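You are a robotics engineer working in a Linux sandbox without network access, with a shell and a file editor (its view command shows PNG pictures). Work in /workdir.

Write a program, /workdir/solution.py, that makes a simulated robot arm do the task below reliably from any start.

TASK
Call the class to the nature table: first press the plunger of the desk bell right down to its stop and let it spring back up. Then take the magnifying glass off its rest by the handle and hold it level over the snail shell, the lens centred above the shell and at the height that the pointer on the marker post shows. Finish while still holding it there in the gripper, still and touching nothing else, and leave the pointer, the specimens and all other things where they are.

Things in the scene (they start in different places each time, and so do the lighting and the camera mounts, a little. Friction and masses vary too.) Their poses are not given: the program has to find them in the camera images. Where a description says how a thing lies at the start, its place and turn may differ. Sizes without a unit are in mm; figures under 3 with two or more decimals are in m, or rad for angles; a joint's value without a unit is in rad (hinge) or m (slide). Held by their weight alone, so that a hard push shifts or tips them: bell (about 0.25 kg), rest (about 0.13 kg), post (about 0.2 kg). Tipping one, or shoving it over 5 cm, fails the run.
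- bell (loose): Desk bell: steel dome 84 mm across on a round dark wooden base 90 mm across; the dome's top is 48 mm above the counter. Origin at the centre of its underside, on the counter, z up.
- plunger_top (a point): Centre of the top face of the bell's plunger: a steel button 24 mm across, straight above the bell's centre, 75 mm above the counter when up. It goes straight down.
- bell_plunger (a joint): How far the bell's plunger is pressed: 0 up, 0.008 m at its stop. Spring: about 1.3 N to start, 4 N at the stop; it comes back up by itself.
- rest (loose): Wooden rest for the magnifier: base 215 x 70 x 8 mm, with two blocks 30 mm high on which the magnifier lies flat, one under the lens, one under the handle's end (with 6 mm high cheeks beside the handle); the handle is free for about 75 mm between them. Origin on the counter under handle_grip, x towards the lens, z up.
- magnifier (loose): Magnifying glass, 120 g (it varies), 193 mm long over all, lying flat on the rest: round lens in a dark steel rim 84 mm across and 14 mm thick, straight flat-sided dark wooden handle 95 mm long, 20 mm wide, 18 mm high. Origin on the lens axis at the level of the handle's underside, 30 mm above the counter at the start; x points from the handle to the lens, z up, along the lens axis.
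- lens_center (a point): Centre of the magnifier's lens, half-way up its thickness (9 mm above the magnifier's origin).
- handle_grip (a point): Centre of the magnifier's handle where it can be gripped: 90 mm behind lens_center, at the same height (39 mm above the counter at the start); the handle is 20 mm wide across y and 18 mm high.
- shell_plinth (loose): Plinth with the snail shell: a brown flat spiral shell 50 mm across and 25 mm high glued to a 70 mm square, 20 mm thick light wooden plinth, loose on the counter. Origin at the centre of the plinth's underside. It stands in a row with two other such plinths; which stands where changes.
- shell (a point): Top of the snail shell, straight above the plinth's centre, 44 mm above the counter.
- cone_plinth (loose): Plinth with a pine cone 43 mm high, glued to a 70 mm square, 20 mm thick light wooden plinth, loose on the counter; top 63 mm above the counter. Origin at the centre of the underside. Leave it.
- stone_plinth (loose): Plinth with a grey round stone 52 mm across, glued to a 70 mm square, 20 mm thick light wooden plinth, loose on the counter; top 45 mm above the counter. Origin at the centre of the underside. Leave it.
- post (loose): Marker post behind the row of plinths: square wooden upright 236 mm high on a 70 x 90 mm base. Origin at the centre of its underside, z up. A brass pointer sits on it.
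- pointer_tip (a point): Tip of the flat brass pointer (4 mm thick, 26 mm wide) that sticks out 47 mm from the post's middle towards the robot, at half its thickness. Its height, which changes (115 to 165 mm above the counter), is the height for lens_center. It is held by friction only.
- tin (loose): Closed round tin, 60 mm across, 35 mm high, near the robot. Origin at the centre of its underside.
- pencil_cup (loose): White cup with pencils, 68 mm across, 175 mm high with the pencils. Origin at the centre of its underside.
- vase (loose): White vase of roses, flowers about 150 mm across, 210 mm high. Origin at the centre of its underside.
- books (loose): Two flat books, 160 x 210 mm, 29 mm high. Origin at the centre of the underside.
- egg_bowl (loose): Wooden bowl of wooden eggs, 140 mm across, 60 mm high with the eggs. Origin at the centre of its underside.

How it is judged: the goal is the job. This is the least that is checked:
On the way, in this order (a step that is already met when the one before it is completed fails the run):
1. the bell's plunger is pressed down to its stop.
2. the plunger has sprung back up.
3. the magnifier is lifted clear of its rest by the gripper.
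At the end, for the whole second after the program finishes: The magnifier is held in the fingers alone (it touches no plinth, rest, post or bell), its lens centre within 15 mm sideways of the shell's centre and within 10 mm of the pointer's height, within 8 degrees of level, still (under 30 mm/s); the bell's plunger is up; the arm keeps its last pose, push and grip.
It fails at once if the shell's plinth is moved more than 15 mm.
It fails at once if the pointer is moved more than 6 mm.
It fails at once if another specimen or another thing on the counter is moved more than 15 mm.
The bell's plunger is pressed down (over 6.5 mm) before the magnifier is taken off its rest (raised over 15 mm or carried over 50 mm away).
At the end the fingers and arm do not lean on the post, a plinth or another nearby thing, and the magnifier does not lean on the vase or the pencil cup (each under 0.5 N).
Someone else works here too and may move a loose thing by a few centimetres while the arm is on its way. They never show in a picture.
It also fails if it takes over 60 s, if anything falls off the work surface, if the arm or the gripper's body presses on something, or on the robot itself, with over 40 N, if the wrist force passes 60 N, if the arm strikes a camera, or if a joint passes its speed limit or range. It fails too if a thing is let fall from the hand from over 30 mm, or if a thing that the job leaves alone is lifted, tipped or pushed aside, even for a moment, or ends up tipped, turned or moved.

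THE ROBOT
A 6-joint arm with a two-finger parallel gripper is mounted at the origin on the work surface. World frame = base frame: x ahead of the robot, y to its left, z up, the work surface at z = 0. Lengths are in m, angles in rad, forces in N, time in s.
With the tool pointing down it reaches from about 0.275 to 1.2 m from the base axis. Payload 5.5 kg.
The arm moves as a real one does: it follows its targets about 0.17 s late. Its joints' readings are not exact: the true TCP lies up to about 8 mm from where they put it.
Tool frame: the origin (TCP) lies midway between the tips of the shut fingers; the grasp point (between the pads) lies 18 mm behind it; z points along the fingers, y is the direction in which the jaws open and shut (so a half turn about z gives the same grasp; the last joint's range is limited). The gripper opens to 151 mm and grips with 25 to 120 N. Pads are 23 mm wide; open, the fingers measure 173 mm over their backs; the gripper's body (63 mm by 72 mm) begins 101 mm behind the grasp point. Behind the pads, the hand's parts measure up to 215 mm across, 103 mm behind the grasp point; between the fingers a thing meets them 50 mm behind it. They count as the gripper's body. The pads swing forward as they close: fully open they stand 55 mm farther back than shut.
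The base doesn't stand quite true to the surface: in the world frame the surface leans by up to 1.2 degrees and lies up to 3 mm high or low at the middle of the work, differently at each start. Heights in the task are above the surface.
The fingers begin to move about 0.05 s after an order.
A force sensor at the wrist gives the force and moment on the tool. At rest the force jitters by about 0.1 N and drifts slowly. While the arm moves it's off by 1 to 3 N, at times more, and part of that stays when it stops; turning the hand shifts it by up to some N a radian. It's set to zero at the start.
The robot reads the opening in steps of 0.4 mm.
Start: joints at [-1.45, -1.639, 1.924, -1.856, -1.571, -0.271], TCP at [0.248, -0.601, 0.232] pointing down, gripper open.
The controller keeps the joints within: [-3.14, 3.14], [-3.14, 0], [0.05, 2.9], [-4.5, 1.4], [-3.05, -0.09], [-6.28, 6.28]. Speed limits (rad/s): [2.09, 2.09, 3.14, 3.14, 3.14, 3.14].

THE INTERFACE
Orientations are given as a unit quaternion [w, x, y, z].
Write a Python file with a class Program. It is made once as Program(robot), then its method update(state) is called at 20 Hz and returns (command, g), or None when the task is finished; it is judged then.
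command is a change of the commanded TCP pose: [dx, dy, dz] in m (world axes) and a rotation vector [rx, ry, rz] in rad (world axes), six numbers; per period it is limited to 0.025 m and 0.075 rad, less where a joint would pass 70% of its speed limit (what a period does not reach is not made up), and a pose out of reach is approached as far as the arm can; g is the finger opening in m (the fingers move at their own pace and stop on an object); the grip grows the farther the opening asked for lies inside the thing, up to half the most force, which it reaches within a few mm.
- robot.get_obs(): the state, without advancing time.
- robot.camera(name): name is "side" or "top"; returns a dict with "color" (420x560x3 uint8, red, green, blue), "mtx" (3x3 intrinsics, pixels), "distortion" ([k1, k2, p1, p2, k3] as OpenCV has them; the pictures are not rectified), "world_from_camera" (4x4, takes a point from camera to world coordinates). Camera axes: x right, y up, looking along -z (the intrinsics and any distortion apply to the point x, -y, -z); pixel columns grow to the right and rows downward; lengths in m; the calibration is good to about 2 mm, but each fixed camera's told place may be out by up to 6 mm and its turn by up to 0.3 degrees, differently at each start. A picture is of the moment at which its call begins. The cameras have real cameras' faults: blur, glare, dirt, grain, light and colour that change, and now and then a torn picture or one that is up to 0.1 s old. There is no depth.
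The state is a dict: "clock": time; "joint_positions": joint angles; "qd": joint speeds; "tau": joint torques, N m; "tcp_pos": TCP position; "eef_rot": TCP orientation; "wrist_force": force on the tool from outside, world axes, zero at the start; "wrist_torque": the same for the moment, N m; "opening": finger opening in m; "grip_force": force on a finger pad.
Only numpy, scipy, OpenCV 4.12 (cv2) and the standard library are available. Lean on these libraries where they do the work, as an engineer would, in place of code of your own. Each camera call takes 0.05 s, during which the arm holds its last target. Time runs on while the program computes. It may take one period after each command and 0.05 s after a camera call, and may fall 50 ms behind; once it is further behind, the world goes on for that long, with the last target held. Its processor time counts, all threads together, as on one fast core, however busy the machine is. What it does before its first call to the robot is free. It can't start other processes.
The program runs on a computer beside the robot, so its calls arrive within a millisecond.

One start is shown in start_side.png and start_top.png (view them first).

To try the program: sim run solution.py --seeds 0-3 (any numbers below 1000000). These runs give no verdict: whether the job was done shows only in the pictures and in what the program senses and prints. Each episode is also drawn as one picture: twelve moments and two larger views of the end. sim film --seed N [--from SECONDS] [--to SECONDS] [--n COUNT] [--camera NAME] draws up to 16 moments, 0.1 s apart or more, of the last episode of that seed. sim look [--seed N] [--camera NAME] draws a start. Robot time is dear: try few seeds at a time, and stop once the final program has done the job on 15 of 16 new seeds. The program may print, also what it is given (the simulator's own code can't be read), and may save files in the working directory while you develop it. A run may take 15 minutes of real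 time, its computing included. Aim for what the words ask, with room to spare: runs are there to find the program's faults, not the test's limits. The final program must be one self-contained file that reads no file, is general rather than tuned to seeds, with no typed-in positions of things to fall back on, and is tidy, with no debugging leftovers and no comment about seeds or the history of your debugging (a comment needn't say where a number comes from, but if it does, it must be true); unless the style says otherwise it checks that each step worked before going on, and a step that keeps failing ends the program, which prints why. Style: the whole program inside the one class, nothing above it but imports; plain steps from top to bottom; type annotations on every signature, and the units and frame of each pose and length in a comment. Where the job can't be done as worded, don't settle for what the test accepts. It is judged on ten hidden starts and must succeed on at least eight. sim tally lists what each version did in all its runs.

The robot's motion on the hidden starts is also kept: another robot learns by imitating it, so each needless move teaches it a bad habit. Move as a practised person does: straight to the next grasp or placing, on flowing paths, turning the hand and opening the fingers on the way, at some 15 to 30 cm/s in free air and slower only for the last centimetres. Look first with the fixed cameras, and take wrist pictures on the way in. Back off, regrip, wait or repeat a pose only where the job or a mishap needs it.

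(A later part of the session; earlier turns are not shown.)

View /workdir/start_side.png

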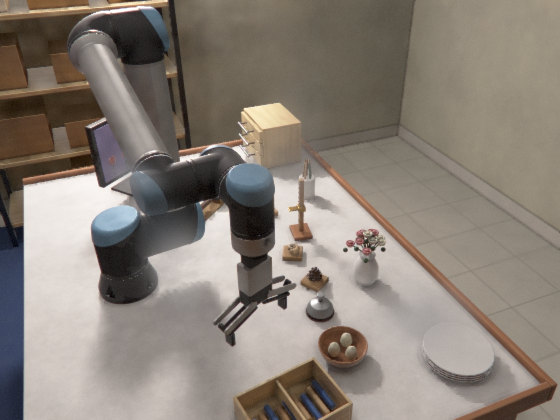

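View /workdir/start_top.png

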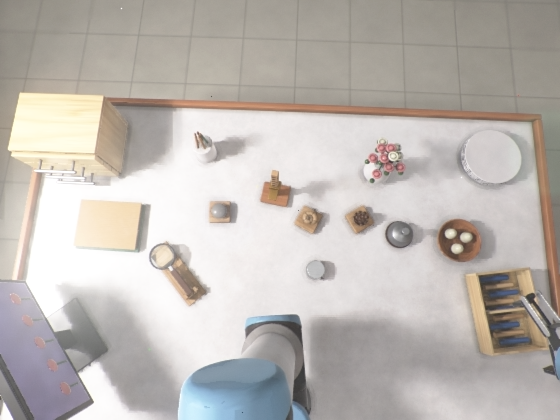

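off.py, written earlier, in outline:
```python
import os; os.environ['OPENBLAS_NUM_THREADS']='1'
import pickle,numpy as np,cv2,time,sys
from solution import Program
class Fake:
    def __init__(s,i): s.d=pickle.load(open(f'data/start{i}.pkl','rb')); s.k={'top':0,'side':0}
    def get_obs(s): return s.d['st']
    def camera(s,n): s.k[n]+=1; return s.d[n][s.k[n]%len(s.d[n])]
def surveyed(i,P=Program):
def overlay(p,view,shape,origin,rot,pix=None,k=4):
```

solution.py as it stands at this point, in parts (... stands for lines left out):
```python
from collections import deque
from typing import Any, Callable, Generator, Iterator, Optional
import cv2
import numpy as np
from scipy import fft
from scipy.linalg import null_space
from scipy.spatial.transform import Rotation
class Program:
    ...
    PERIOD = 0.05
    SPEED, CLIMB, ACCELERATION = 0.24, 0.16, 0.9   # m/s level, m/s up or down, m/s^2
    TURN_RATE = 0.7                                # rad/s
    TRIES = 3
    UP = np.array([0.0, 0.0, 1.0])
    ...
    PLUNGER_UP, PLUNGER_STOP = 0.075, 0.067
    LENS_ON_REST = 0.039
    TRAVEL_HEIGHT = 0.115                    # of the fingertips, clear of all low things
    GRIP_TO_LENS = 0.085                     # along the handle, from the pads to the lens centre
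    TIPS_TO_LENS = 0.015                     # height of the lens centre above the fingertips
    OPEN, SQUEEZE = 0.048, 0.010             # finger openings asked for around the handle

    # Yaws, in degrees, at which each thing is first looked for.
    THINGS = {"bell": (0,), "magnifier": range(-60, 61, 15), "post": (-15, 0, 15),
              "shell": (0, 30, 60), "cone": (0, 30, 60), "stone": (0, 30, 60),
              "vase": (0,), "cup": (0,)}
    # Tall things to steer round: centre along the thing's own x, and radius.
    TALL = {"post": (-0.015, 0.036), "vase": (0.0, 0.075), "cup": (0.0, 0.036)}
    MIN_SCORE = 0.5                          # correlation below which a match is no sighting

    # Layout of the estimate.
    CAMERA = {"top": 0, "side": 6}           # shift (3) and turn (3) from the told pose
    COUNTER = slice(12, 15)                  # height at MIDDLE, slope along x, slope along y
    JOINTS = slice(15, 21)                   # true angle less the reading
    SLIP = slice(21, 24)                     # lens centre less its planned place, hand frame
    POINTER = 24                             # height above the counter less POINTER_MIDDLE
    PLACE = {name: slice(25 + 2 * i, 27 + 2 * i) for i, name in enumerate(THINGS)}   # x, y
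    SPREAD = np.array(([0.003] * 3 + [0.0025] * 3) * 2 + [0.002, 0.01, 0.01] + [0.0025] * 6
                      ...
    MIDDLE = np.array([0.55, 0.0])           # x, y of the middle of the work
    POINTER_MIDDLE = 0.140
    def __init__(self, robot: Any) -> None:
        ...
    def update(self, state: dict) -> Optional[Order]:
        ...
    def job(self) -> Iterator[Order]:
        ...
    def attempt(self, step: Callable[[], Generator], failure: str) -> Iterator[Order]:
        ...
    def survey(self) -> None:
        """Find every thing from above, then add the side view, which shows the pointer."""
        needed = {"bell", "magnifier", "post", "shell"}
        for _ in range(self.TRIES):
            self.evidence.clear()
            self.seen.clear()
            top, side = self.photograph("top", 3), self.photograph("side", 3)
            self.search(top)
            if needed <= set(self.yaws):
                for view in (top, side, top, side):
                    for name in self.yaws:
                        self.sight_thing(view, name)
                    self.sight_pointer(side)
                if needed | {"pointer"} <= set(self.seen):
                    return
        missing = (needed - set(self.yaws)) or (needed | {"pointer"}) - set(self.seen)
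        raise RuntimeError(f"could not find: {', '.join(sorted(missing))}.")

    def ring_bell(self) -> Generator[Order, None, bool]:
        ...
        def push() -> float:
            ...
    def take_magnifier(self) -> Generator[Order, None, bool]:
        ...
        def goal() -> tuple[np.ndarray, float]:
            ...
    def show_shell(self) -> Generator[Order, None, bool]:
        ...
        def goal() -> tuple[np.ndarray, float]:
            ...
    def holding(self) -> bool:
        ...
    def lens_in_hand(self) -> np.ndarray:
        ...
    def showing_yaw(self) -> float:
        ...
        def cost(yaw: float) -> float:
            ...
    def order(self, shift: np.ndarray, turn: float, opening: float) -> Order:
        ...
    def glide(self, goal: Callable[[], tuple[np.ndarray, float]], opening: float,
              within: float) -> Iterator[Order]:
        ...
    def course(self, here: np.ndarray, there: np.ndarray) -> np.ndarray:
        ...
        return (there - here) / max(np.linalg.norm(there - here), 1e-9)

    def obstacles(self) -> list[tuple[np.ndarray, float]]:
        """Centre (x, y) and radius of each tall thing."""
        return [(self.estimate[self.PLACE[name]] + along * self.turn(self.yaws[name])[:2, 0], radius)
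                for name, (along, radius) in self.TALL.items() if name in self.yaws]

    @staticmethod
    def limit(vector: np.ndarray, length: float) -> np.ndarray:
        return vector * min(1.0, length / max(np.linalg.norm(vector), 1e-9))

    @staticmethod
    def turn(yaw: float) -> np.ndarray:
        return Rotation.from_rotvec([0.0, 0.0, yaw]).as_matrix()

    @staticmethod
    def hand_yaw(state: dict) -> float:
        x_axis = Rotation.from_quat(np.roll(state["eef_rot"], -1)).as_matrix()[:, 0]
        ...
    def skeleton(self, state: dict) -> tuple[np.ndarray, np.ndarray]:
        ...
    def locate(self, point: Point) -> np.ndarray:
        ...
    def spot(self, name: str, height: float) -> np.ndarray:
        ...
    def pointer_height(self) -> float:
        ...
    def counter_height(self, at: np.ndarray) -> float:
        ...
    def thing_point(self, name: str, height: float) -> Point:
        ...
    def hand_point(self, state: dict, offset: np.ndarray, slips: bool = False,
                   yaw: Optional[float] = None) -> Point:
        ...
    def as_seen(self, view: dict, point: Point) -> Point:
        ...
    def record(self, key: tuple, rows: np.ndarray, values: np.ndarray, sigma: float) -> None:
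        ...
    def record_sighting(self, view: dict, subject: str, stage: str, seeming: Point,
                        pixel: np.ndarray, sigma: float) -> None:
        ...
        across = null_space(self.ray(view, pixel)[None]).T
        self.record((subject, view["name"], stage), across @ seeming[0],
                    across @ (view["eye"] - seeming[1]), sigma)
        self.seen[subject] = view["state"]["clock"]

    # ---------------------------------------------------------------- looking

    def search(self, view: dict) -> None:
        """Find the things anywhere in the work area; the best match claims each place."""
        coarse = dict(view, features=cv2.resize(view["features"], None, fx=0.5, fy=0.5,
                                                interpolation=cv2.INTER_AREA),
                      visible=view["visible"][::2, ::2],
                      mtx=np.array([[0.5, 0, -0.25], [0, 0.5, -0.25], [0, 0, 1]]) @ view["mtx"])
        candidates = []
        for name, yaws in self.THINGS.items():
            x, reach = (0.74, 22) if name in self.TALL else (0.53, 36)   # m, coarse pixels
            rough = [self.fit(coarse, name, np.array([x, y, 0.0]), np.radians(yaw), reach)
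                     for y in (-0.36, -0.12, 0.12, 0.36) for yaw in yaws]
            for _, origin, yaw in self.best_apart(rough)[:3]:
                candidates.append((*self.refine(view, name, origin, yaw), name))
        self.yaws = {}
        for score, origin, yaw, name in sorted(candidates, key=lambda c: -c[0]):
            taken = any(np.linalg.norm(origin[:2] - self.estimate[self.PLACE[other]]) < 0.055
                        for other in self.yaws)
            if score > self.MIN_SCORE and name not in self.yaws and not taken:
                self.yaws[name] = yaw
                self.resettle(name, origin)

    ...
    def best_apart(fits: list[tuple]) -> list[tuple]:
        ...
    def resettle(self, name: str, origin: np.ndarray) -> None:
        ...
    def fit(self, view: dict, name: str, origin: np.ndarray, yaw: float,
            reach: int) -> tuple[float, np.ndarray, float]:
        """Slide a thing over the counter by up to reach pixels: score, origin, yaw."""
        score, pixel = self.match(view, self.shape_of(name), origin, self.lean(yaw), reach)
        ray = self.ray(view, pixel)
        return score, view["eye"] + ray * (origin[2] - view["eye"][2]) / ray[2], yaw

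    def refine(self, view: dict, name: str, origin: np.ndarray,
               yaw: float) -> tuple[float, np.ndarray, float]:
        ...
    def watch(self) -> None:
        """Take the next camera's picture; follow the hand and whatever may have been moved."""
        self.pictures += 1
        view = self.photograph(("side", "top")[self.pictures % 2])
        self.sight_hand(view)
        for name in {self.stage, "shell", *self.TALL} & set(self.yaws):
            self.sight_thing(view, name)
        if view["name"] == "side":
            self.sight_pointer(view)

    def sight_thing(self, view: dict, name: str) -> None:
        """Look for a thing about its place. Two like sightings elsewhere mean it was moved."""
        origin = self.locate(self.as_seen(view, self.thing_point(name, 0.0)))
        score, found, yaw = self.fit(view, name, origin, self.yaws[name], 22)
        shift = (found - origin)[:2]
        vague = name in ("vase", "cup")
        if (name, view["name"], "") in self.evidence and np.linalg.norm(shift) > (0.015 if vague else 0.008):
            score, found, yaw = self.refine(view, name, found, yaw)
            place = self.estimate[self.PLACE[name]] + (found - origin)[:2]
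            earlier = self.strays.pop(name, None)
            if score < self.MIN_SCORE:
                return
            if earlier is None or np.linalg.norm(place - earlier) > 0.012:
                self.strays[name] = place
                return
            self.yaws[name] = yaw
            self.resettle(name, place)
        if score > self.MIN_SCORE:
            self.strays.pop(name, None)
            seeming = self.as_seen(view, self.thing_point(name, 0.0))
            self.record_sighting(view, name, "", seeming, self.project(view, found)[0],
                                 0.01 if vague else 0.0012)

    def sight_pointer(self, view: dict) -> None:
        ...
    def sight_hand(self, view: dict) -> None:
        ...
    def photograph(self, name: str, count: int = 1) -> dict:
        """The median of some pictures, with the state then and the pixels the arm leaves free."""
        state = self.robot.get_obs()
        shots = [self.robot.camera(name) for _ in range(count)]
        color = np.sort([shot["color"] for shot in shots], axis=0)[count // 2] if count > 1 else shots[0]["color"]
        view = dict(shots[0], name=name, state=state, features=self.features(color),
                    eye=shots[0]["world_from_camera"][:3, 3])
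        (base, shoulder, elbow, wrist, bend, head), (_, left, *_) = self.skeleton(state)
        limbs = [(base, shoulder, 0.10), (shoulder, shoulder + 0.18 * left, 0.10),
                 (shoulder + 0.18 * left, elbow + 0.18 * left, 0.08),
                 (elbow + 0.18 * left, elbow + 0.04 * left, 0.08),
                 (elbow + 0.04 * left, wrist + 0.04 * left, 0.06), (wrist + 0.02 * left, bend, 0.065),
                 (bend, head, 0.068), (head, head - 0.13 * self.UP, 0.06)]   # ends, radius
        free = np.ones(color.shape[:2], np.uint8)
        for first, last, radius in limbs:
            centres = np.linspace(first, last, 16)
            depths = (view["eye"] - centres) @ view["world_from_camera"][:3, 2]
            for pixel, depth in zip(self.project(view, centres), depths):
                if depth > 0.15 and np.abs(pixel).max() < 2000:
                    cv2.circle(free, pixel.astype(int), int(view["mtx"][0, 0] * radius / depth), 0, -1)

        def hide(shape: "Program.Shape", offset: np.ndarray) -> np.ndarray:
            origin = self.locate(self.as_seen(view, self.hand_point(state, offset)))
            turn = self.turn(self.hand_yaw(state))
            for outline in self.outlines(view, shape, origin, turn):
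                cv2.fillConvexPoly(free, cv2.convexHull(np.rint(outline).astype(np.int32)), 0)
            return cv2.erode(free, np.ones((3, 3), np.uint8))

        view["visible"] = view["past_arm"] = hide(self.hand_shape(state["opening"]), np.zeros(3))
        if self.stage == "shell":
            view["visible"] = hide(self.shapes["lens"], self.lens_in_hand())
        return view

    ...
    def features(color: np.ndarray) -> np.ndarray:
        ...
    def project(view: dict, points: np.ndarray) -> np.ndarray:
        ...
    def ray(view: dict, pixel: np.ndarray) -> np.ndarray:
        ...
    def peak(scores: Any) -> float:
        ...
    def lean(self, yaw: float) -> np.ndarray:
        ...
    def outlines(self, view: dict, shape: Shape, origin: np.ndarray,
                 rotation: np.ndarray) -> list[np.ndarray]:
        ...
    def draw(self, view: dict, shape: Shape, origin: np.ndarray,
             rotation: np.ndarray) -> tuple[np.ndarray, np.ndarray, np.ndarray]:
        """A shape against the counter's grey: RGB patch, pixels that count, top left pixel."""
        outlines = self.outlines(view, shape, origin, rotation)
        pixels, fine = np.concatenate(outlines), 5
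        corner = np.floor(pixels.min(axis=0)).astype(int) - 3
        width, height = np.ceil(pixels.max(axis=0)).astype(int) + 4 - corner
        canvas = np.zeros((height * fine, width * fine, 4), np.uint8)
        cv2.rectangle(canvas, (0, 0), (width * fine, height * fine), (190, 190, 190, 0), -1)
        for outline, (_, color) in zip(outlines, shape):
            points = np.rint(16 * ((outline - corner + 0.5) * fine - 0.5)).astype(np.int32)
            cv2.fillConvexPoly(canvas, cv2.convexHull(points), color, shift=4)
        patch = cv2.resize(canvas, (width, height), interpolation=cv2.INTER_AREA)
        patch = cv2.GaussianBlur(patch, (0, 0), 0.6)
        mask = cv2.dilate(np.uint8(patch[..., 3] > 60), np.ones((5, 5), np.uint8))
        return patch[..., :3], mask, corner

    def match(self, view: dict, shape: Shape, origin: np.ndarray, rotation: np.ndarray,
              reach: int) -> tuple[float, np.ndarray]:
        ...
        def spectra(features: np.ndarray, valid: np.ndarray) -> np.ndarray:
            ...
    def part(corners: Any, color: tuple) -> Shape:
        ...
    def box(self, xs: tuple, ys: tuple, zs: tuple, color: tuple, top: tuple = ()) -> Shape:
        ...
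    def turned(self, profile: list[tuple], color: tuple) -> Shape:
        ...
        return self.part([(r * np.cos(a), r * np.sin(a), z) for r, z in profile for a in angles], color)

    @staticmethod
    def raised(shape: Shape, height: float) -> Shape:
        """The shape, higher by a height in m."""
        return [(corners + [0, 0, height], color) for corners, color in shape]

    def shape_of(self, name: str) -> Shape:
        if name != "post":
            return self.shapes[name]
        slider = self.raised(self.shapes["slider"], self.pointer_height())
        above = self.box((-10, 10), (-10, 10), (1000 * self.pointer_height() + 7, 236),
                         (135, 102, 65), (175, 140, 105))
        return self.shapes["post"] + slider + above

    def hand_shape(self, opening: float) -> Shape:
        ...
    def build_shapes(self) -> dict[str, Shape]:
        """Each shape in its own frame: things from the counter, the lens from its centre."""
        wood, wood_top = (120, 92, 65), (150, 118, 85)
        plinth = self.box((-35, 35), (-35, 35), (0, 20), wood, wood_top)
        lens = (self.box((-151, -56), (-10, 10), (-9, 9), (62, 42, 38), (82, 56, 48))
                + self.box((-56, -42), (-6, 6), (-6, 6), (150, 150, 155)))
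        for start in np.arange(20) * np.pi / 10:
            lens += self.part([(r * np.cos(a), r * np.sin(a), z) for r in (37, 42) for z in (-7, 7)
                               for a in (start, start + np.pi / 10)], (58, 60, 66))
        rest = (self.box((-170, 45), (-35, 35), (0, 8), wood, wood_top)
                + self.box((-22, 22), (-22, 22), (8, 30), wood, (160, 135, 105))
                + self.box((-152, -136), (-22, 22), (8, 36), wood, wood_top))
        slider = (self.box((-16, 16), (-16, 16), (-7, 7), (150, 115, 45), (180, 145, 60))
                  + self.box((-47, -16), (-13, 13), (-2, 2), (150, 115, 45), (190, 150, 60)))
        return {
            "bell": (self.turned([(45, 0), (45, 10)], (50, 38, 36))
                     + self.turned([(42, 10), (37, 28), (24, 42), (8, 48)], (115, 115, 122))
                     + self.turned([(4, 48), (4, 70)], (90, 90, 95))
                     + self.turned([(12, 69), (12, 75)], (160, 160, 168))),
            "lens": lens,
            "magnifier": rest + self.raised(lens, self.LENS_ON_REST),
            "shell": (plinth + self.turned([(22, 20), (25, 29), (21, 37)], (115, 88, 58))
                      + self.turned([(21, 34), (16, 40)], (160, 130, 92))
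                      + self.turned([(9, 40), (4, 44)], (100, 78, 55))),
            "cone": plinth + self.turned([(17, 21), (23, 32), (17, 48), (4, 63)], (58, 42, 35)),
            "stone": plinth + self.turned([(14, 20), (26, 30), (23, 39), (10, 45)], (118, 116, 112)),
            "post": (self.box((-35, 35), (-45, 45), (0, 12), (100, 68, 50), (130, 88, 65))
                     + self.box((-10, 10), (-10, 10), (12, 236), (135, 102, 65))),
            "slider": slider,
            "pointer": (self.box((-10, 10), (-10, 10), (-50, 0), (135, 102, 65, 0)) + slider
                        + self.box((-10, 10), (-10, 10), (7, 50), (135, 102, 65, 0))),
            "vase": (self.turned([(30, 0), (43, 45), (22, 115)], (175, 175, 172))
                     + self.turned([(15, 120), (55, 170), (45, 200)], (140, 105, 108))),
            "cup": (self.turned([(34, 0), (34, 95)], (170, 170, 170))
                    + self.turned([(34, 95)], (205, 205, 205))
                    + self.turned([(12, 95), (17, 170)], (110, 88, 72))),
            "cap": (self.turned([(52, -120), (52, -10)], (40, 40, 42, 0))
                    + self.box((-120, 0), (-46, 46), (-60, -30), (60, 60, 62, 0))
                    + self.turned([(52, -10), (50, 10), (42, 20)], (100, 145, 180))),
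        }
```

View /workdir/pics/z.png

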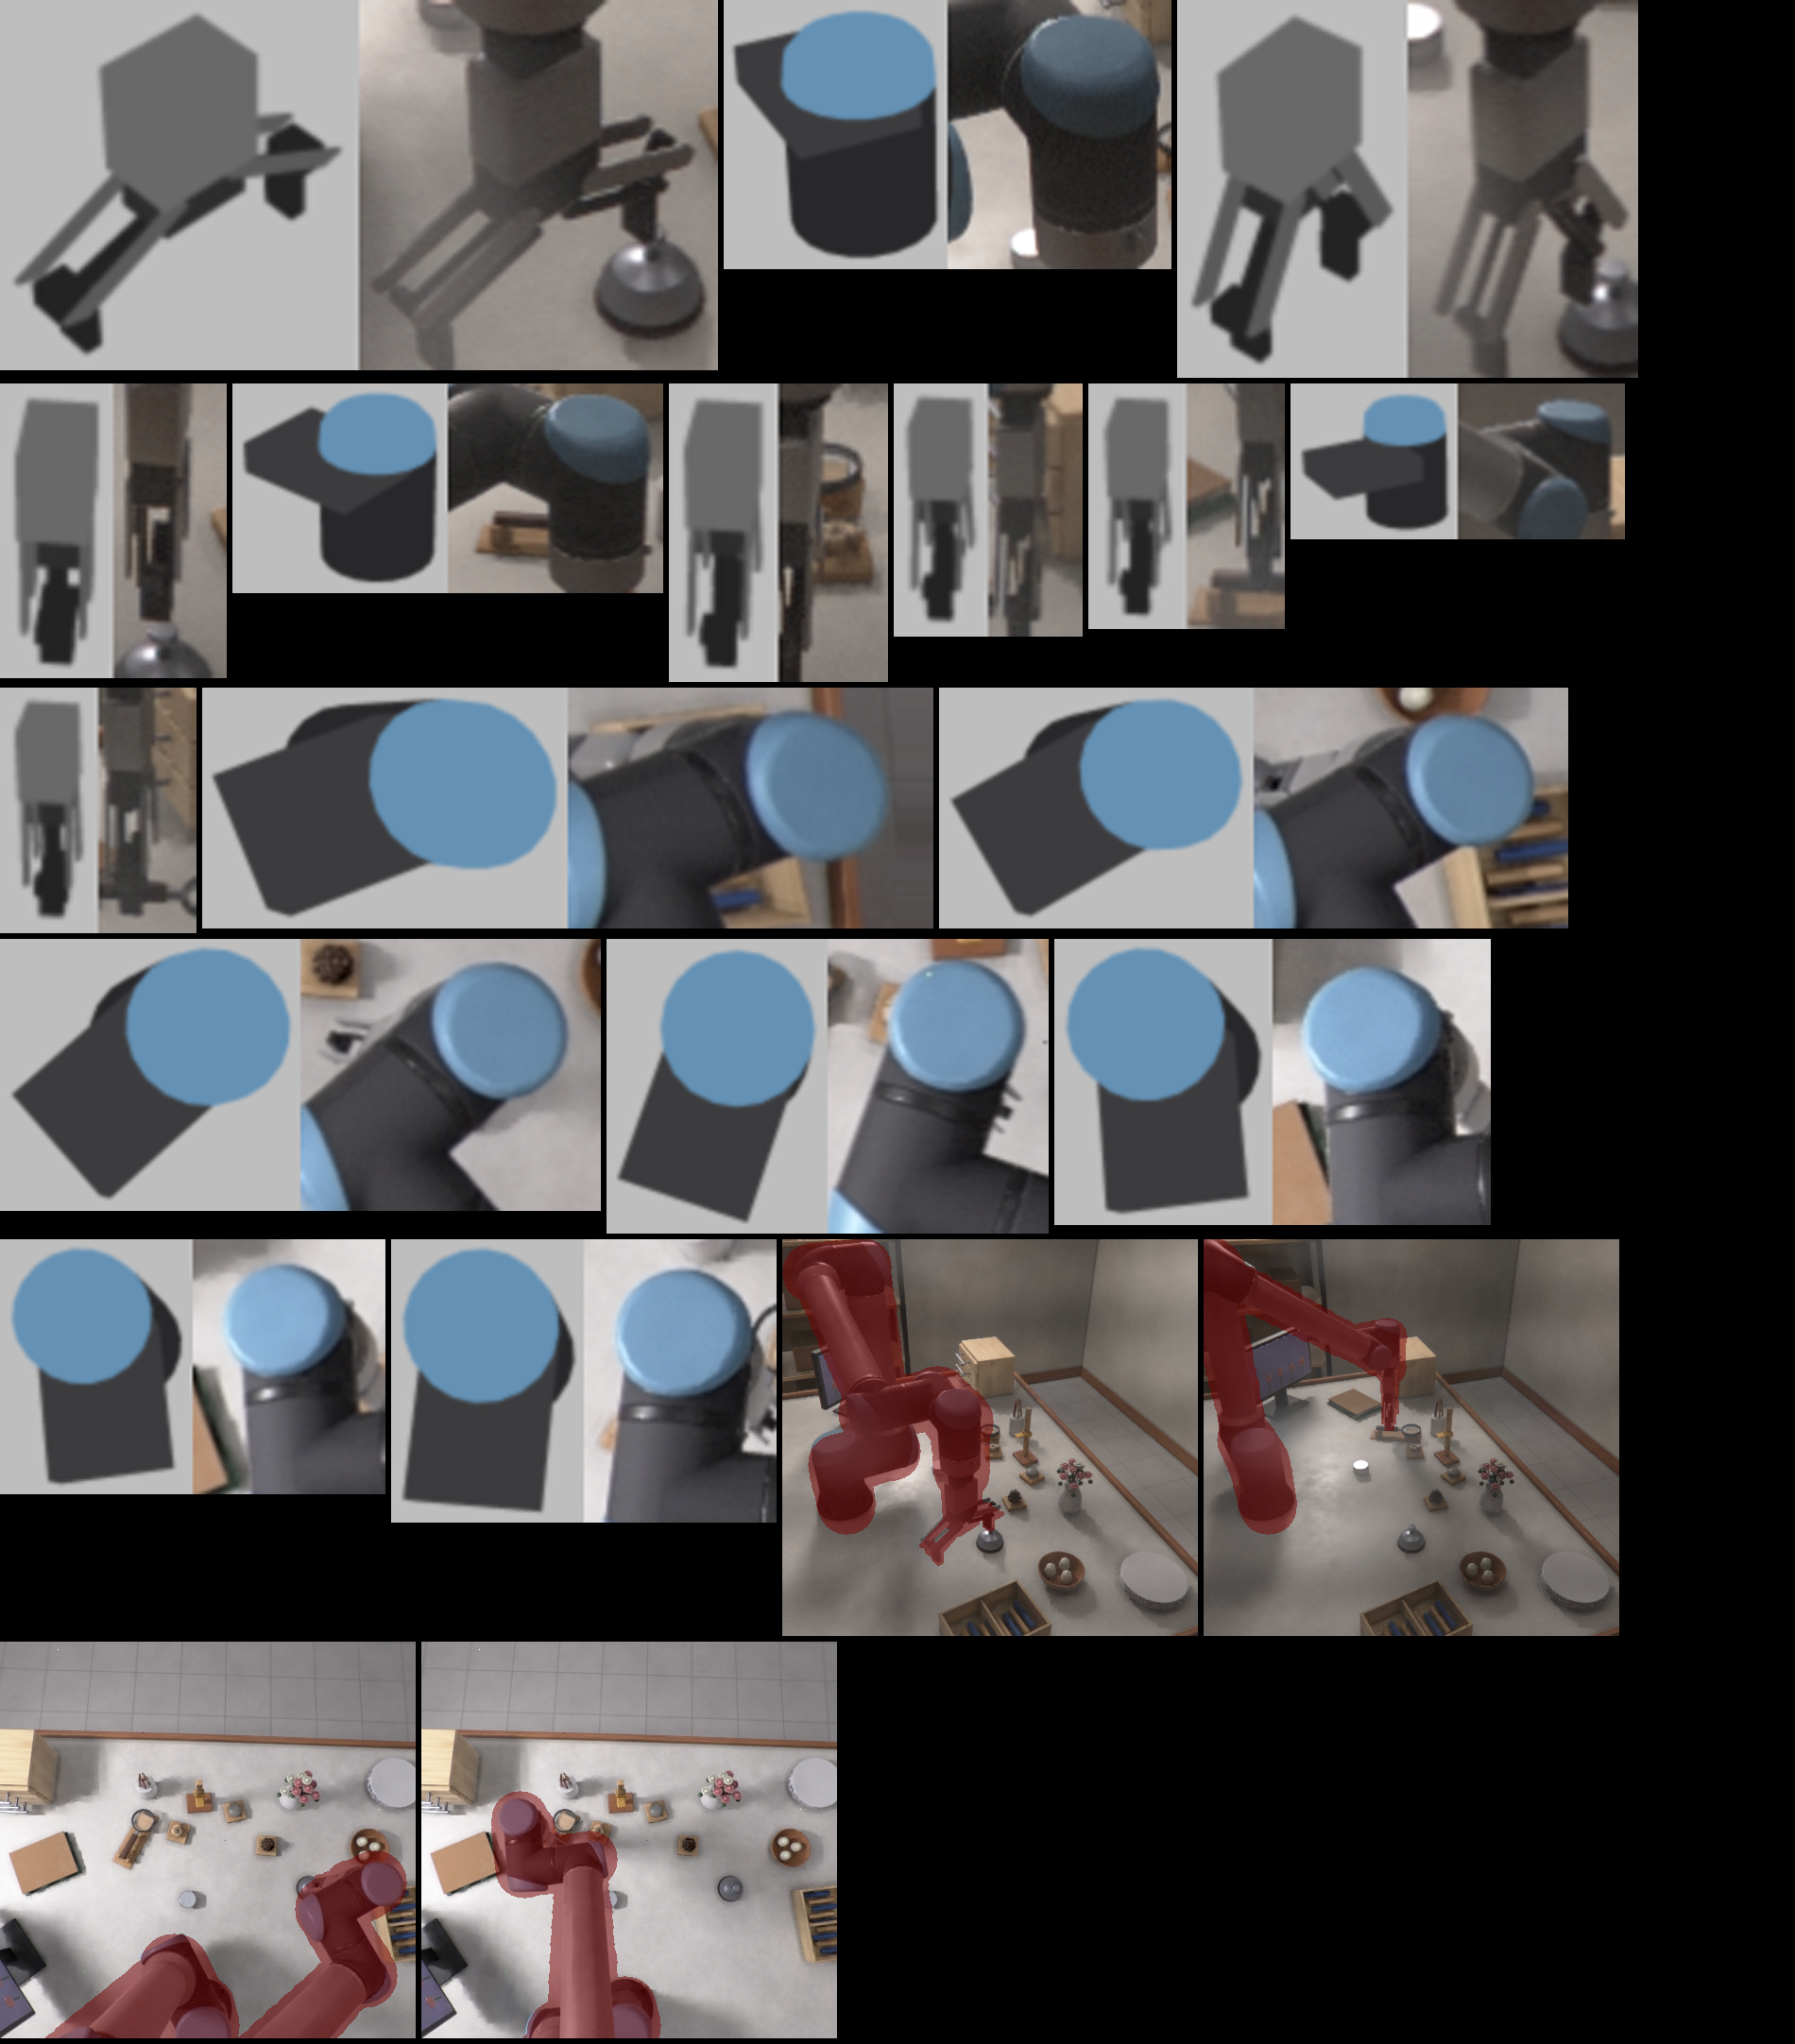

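```bash
cd /workdir; cat > t7.py <<'E'
from off import *
d=pickle.load(open('data/start11.pkl','rb'))
sheet([cv2.resize(f['color'][230:330,330:450,::-1],None,fx=5,fy=5,interpolation=cv2.INTER_CUBIC) for f in d['top']]+[cv2.resize(pickle.load(open(f'data/start{i}.pkl','rb'))['top'][0]['color'][120:200,170:410,::-1],None,fx=3.9,fy=3.9,interpolation=cv2.INTER_CUBIC) for i in (2,9,12,14)])
p=Program(Fake(11)); v=p.photograph('top',3); print(p.refine(v,'bell',np.array([.35,-.39,0]),0))
E
python3 t7.py
```

View /workdir/pics/z.png

```text
(0.5377058982849121, array([ 0.4, -0.4,  0. ]), 0)
```

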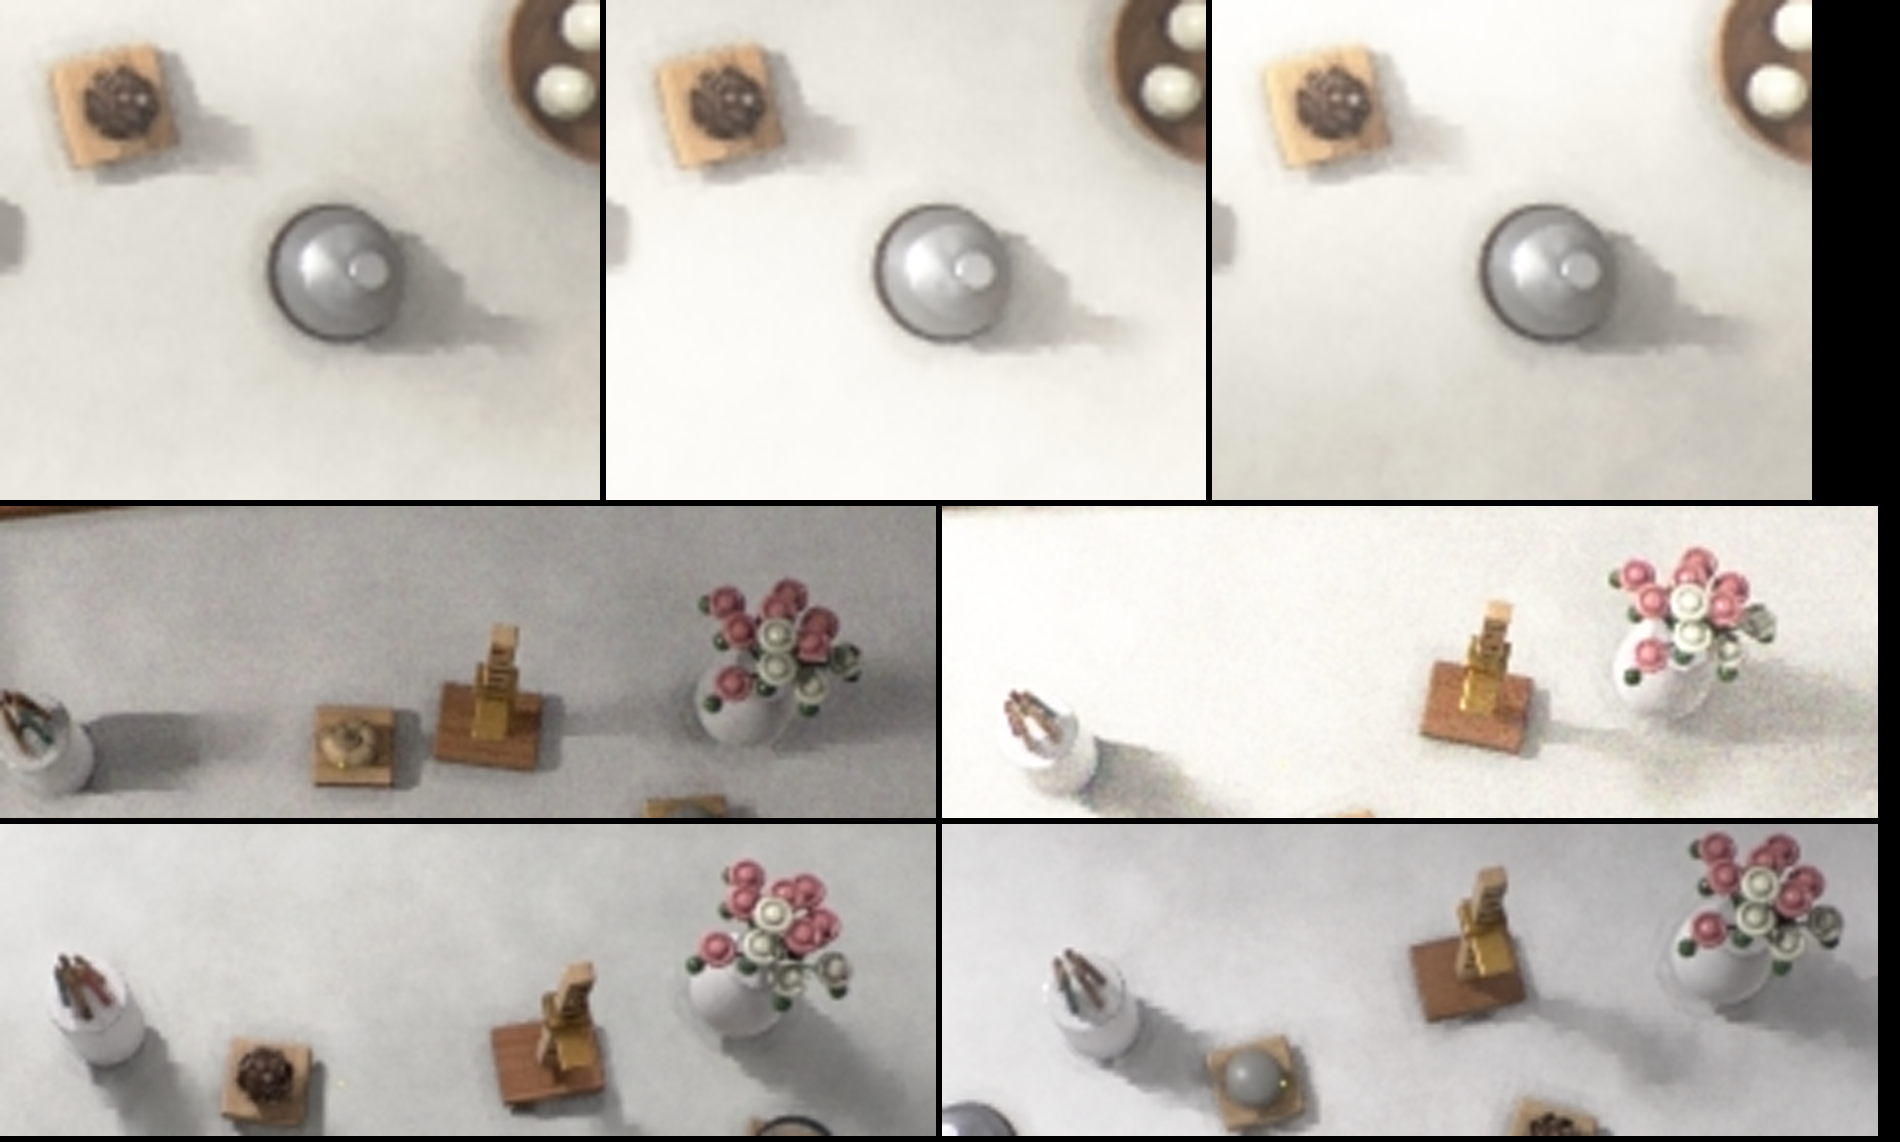

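```bash
cd /workdir; cat > shapes.tpl <<'E'
    def shape_of(self, name: str) -> Shape:
        if name != "post":
            return self.shapes[name]
        height = self.pointer_height()
        above = self.box((-10, 10), (-10, 10), (1000 * height + 7, 236), self.UPRIGHT, («175», «140», «105»))
        return self.shapes["post"] + self.raised(self.shapes["slider"], height) + above

    def hand_shape(self, opening: float) -> Shape:
        """The gripper at an opening in m, hand frame. Each finger swings on 80 mm links."""
        out = 500 * opening
        back = 80 - np.sqrt(80 ** 2 - out ** 2)
        black, grey = («40»,) * 3, («90»,) * 3
        shape = self.box((-«20», «=»), (-«28», «=»), («112», 145), («50»,) * 3)
        for side in (1, -1):
            shape += self.box((-11.5, 11.5), (side * out, side * (out + «11»)), (back, back + «34»), black)
            shape += self.box((-«14», «=»), (side * (out + «6»), side * (out + «24»)),
                              (back + «34», back + «48»), black)
            for xs, color, (y0, z0), (y1, z1), half in (((-«6», «=»), black, («9», «40»), («9», «118»), «5»),
                                                        ((-24, -19), grey, («24», «44»), («24», «132»), «7»),
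                                                        ((19, 24), grey, («=5», «=5»), («=5», «=5»), «=5»)):
                shape += self.part([(x, side * (y + dy), z + dz) for x in xs
                                    for y, z in ((out + y0, back + z0), (y1, z1))
                                    for dy in (-half, half) for dz in (-half, half)], color)
        return shape + self.box((-«26», «=»), (-«34», «=»), («140», «205»), («105»,) * 3)

    def build_shapes(self) -> dict[str, Shape]:
        """Each shape in its own frame: things from the counter, the lens from its centre."""
        wood, wood_top = («120», «92», «65»), («150», «118», «85»)
        plinth = self.box((-35, 35), (-35, 35), (0, 20), wood, wood_top)
        lens = (self.box((-151, -56), (-10, 10), (-9, 9), («62», «42», «38»), («82», «56», «48»))
                + self.box((-56, -42), (-«6», «=»), (-6, 6), («150», «150», «155»)))
        for start in np.arange(20) * np.pi / 10:
            lens += self.part([(r * np.cos(a), r * np.sin(a), z) for r in («37», 42) for z in (-7, 7)
                               for a in (start, start + np.pi / 10)], («58», «60», «66»))
        rest = (self.box((-«170», «45»), (-35, 35), (0, 8), («110», «85», «60»), («140», «110», «80»))
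                + self.box((-«22», «22»), (-«22», «=»), (8, 30), («110», «88», «65»), («160», «135», «105»))
                + self.box((-«152», -«136»), (-«22», «=»), (8, 36), wood, wood_top))
        brass, brass_top = («150», «115», «45»), («190», «150», «60»)
        slider = (self.box((-«16», «=»), (-«=», «=»), (-«7», «=»), brass, brass_top)
                  + self.box((-47, -16), (-13, 13), (-2, 2), brass, brass_top))
        return {
            "bell": (self.turned([(45, 0), (45, «8»)], («50», «38», «36»))
                     + self.turned([(42, «=4»), («37», «28»)], («105», «105», «110»))
                     + self.turned([(«34», «30»), («22», «42»), (8, 48)], («135», «135», «140»))
                     + self.turned([(«5», 48), («=», 70)], («90»,) * 3)
                     + self.turned([(12, 70), (12, 75)], («160», «160», «168»))),
            "lens": lens,
            "magnifier": rest + self.raised(lens, self.LENS_ON_REST),
            "shell": (plinth + self.turned([(«22», 20), («25», «29»), («21», 37)], («115», «88», «58»))
                      + self.turned([(«21», «34»), («16», 40)], («160», «130», «92»))
                      + self.turned([(«9», 40), (4, 44)], («100», «78», «55»))),
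            "cone": plinth + self.turned([(«17», 21), («23», «32»), («17», 48), (4, 63)], («58», «42», «35»)),
            "stone": plinth + self.turned([(«14», 20), (26, «30»), («23», 39), («10», 45)], («118», «116», «112»)),
            "post": (self.box((-35, 35), (-45, 45), (0, «12»), («100», «68», «50»), («130», «88», «65»))
                     + self.box((-10, 10), (-10, 10), (12, 236), self.UPRIGHT)),
            "slider": slider,
            "pointer": (self.box((-10, 10), (-10, 10), (-50, 0), (*self.UPRIGHT, 0)) + slider
                        + self.box((-10, 10), (-10, 10), (7, 50), (*self.UPRIGHT, 0))),
            "vase": (self.turned([(30, 0), («43», 45), (22, 115)], («175», «175», «172»))
                     + self.turned([(«15», «120»), («45», «160»)], («110», «105», «100»))
                     + self.turned([(«50», «175»), («45», 200)], («150», «112», «115»))),
            "cup": (self.turned([(34, 0), (34, «95»)], («170»,) * 3)
                    + self.turned([(34, «=2»)], («195»,) * 3)
                    + self.turned([(«18», «95»), («12», «170»)], («120», «100», «88»))),
            "cap": (self.turned([(«47», -120), («=», 0)], (40, 40, 42, 0))
                    + self.box((-120, 0), (-«42», «=»), (-«60», -«30»), (60, 60, 62, 0))
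                    + self.part([(r * np.cos(a), r * np.sin(a), z - slant * np.cos(a))
                                 for r, z, slant in ((«47», -«8», «12»), («45», «12», 0), («38», 20, 0))
                                 for a in np.arange(24) * np.pi / 12], («100», «145», «180»))),
        }

    UPRIGHT = («135», «102», «65»)
E
python3 - <<'E'
s=open('solution.py').read()
a=s.index('    def search('); b=s.index('    @staticmethod\n    def best_apart')
s=s[:a]+'''    def search(self, view: dict, names: tuple[str, ...]) -> None:
        """Find things anywhere in the work area; the best match claims each place."""
        self.mark_owners(view)
        coarse = dict(view, features=cv2.resize(view["features"], None, fx=0.5, fy=0.5,
                                                interpolation=cv2.INTER_AREA),
                      visible=view["visible"][::2, ::2], owner=view["owner"][::2, ::2],
                      mtx=np.array([[0.5, 0, -0.25], [0, 0.5, -0.25], [0, 0, 1]]) @ view["mtx"])
        candidates = []
        for name in names:
            x, reach = (0.76, 23) if name in self.TALL else (0.52, 36)   # m, coarse pixels
            rough = [self.fit(coarse, name, np.array([x, y, 0.0]), np.radians(yaw), reach)
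                     for y in (-0.36, -0.12, 0.12, 0.36) for yaw in self.THINGS[name]]
            for _, origin, yaw in self.best_apart(rough)[:3]:
                candidates.append((*self.refine(view, name, origin, yaw), name))
        for score, origin, yaw, name in sorted(candidates, key=lambda c: -c[0]):
            taken = any(np.linalg.norm(origin[:2] - self.estimate[self.PLACE[other]]) < 0.055
                        for other in self.yaws)
            if score > self.MIN_SCORE and name not in self.yaws and not taken:
                self.yaws[name] = yaw
                self.resettle(name, origin)

    def mark_owners(self, view: dict) -> None:
        """Label the pixels of each known thing, so that no other thing is matched to them."""
        view["owner"] = np.zeros_like(view["visible"])
        origins = {name: self.locate(self.as_seen(view, self.thing_point(name, 0.0))) for name in self.yaws}
        for name in sorted(origins, key=lambda n: -np.linalg.norm(origins[n] - view["eye"])):
            self.fill(view["owner"], self.outlines(view, self.shape_of(name), origins[name],
                                                   self.lean(self.yaws[name])), self.PLACE[name].start)

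    @staticmethod
    def fill(image: np.ndarray, outlines: list[np.ndarray], value: int) -> None:
        for outline in outlines:
            cv2.fillConvexPoly(image, cv2.convexHull(np.rint(outline).astype(np.int32)), value)

'''+s[b:]
s=s.replace('''            self.search(top)
''','''            self.yaws.clear()
            self.search(top, ("bell", "magnifier", "post", "shell", "cone", "stone"))
            self.search(top, ("vase", "cup"))
''').replace('''                for view in (top, side, top, side):
''','''                for view in (top, side, top, side):
                    self.mark_owners(view)
''').replace('''        score, pixel = self.match(view, self.shape_of(name), origin, self.lean(yaw), reach)
''','''        mine = (view["owner"] == 0) | (view["owner"] == self.PLACE[name].start)
        score, pixel = self.match(dict(view, visible=view["visible"] & mine), self.shape_of(name),
                                  origin, self.lean(yaw), reach)
''').replace('''        self.sight_hand(view)
''','''        self.sight_hand(view)
        self.mark_owners(view)
''').replace('''            for outline in self.outlines(view, shape, origin, turn):
                cv2.fillConvexPoly(free, cv2.convexHull(np.rint(outline).astype(np.int32)), 0)
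''','''            self.fill(free, self.outlines(view, shape, origin, turn), 0)
''').replace('''(shoulder, shoulder + 0.18 * left, 0.10)''','(shoulder, shoulder + 0.18 * left, 0.10)').replace('bend, 0.065)','bend, 0.058)').replace('(bend, head, 0.068), (head, head - 0.13 * self.UP, 0.06)','(bend, head, 0.052),\n                 (head + 0.025 * self.UP, head - 0.13 * self.UP, 0.053)')
s=s.replace('''        if (name, view["name"], "") in self.evidence and np.linalg.norm(shift) > (0.015 if vague else 0.008):
''','''        settled = (name, view["name"], "") in self.evidence or self.stage != "start"
        if not settled and np.linalg.norm(shift) > 0.04:
            return
        if settled and np.linalg.norm(shift) > (0.02 if vague else 0.01):
''')
s=s.replace('np.ones((5, 5), np.uint8))\n        return patch','cv2.getStructuringElement(cv2.MORPH_ELLIPSE, (7, 7)))\n        return patch').replace('.astype(int) - 3','.astype(int) - 4').replace('.astype(int) + 4 - corner','.astype(int) + 5 - corner')
open('solution.py','w').write(s)
E
cat > tpl.py <<'E'
import re
T=open('shapes.tpl').read()
TOK=re.findall('«(.*?)»',T)
def init(): return [float(t) for t in TOK if not t.startswith('=')]
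def render(vals):
    it=iter(vals); hist=[]
    def f(m):
        t=m.group(1); v=hist[-int(t[1:] or 1)] if t.startswith('=') else next(it)
        hist.append(v); return f'{v:g}'
    return re.sub('«(.*?)»',f,T)
def install(vals):
    s=open('solution.py').read(); open('solution.py','w').write(s[:s.index('    def shape_of')]+render(vals))
E
python3 -c "
import tpl; tpl.install(tpl.init())"; sed -i 's/MIN_SCORE = 0.5 /MIN_SCORE = 0.4 /' solution.py; sed -i 's/V=\[p.photograph(c,3) for c in(.top.,.side.)\]/&; [p.mark_owners(v) for v in V]/' off.py;  python3 off.py 0 18
```

```text
 0 1.2s H=151 bell 0.71 0.85 (0.59,-0.27) magn 0.72 0.13 (0.54, 0.15) post 0.85 0.55 (0.69, 0.25) shel 0.66 0.09 (0.43, 0.06) cone 0.87 0.89 (0.61,-0.02) ston 0.41 0.28 (0.45, 0.26) vase 0.57 -0.04 (0.64, 0.09) cup 0.64 0.63 (0.79, 0.26) 
 1 1.4s H=143 bell 0.70 0.29 (0.59, 0.25) magn 0.85 0.85 (0.49,-0.39) post 0.80 0.80 (0.67,-0.09) shel 0.83 0.00 (0.49, 0.15) cone 0.94 0.92 (0.64, 0.08) ston 0.68 0.80 (0.59,-0.20) vase ---- cup 0.68 -0.02 (0.59, 0.07) 
 2 1.4s H=127 bell 0.69 0.82 (0.48,-0.32) magn 0.76 0.40 (0.51, 0.16) post 0.88 0.83 (0.71,-0.06) shel 0.76 0.83 (0.70, 0.06) cone 0.85 0.72 (0.50,-0.11) ston 0.77 0.84 (0.59,-0.22) vase 0.44 0.29 (0.68, 0.53) cup 0.64 0.33 (0.66,-0.08) 
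 3 1.5s H=132 bell 0.66 0.29 (0.52, 0.38) magn 0.77 0.76 (0.58,-0.26) post 0.84 0.80 (0.68, 0.00) shel 0.68 0.06 (0.49,-0.05) cone 0.85 0.44 (0.50,-0.17) ston 0.64 0.01 (0.51, 0.21) vase 0.43 0.37 (0.69, 0.17) cup 0.57 0.17 (0.64,-0.02) 
 4 1.4s H=142 bell 0.66 0.73 (0.52,-0.37) magn 0.73 0.12 (0.56, 0.33) post 0.83 0.68 (0.72, 0.22) shel 0.78 0.79 (0.65,-0.22) cone 0.84 0.84 (0.57, 0.11) ston 0.77 0.79 (0.53,-0.09) vase 0.55 0.29 (0.76,-0.24) cup 0.65 0.38 (0.79, 0.33) 
 5 1.6s H=152 bell 0.73 0.00 (0.54, 0.28) magn 0.82 0.71 (0.56,-0.34) post 0.84 0.73 (0.67, 0.08) shel 0.78 0.73 (0.58,-0.21) cone 0.91 0.87 (0.68,-0.07) ston 0.62 0.79 (0.67, 0.24) vase 0.52 0.24 (0.75,-0.30) cup 0.70 0.03 (0.63,-0.08) 
 6 1.5s H=147 bell 0.65 0.79 (0.57,-0.26) magn 0.80 0.15 (0.58, 0.38) post 0.83 0.75 (0.67, 0.12) shel 0.81 0.28 (0.54, 0.14) cone 0.86 0.89 (0.69,-0.10) ston 0.70 0.76 (0.49,-0.09) vase 0.50 0.30 (0.72,-0.26) cup 0.60 0.22 (0.64, 0.08) 
 7 2.0s H=143 bell 0.69 0.02 (0.52, 0.36) magn 0.84 0.81 (0.66,-0.25) post 0.90 0.75 (0.66, 0.04) shel 0.78 0.84 (0.58,-0.08) cone 0.88 0.05 (0.44,-0.01) ston 0.79 0.00 (0.55, 0.19) vase 0.54 0.50 (0.76,-0.32) cup 0.61 0.22 (0.62, 0.01) 
 8 1.6s H=145 bell 0.68 0.81 (0.48,-0.38) magn 0.77 0.45 (0.45, 0.31) post 0.89 0.82 (0.70, 0.03) shel 0.76 0.73 (0.48,-0.08) cone 0.82 0.60 (0.54, 0.06) ston 0.72 0.77 (0.54,-0.24) vase 0.43 0.29 (0.76,-0.23) cup 0.59 0.15 (0.67, 0.01) 
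 9 1.5s H=134 bell 0.70 0.00 (0.55, 0.30) magn 0.80 0.51 (0.51,-0.17) post 0.88 0.72 (0.73,-0.09) shel 0.71 0.68 (0.60, 0.03) cone 0.83 0.00 (0.54, 0.17) ston 0.71 0.46 (0.50,-0.05) vase 0.47 0.35 (0.63,-0.42) cup 0.61 -0.15 (0.68,-0.10) 
10 1.9s H=123 bell 0.70 0.78 (0.41,-0.36) magn 0.79 0.50 (0.63, 0.23) post 0.90 0.84 (0.71, 0.03) shel 0.72 0.80 (0.59, 0.11) cone 0.86 0.85 (0.55,-0.21) ston 0.74 0.80 (0.68,-0.09) vase 0.58 0.38 (0.70,-0.31) cup 0.64 0.61 (0.75, 0.22) 
11 1.7s H=137 bell 0.45 0.00 (0.50, 0.54) magn 0.72 0.48 (0.51, 0.18) post 0.83 0.69 (0.69, 0.14) shel 0.80 0.84 (0.62, 0.02) cone 0.87 0.43 (0.47,-0.22) ston 0.80 0.86 (0.64,-0.13) vase 0.58 0.32 (0.69,-0.35) cup 0.54 0.52 (0.73, 0.26) 
12 1.9s H=151 bell 0.61 0.39 (0.50, 0.28) magn 0.83 0.77 (0.59,-0.30) post 0.80 0.78 (0.69,-0.10) shel 0.75 0.00 (0.50, 0.10) cone 0.80 0.89 (0.66, 0.14) ston 0.65 0.59 (0.51,-0.13) vase 0.39 0.38 (0.77,-0.25) cup 0.68 0.74 (0.71, 0.29) 
13 1.4s H=126 bell 0.71 0.69 (0.63, 0.22) magn 0.82 0.67 (0.40,-0.31) post 0.88 0.78 (0.69,-0.08) shel 0.82 0.72 (0.51,-0.09) cone 0.87 0.25 (0.55, 0.10) ston 0.76 0.80 (0.59,-0.01) vase 0.47 0.28 (0.74,-0.26) cup 0.52 0.64 (0.74, 0.33) 
14 1.5s H=155 bell 0.78 0.00 (0.58, 0.35) magn 0.83 0.64 (0.53,-0.27) post 0.86 0.71 (0.75,-0.07) shel 0.69 0.32 (0.48,-0.07) cone 0.87 0.80 (0.60,-0.15) ston 0.67 0.75 (0.65, 0.10) vase 0.45 0.40 (0.78,-0.28) cup 0.59 0.54 (0.70, 0.24) 
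15 1.6s H=129 bell 0.63 0.87 (0.38,-0.27) magn 0.84 0.64 (0.51, 0.22) post 0.87 0.81 (0.67, 0.00) shel 0.78 0.77 (0.53,-0.07) cone 0.88 0.20 (0.53, 0.07) ston 0.75 0.83 (0.63,-0.13) vase 0.43 0.21 (0.70,-0.26) cup 0.49 -0.13 (0.64, 0.22) 
16 1.3s H=119 bell 0.76 0.00 (0.56, 0.29) magn 0.81 0.74 (0.49,-0.44) post 0.85 0.80 (0.72,-0.02) shel 0.73 0.77 (0.51,-0.16) cone 0.86 0.90 (0.65, 0.12) ston 0.69 0.07 (0.53, 0.14) vase 0.41 0.29 (0.74,-0.29) cup 0.67 0.63 (0.73, 0.29) 
17 1.6s H=133 bell 0.51 0.75 (0.42,-0.38) magn 0.82 0.23 (0.53, 0.13) post 0.89 0.85 (0.71,-0.05) shel 0.79 0.84 (0.58, 0.00) cone 0.87 0.91 (0.66, 0.16) ston 0.76 0.61 (0.47,-0.23) vase 0.54 0.34 (0.73,-0.28) cup 0.63 0.60 (0.74, 0.31)
```

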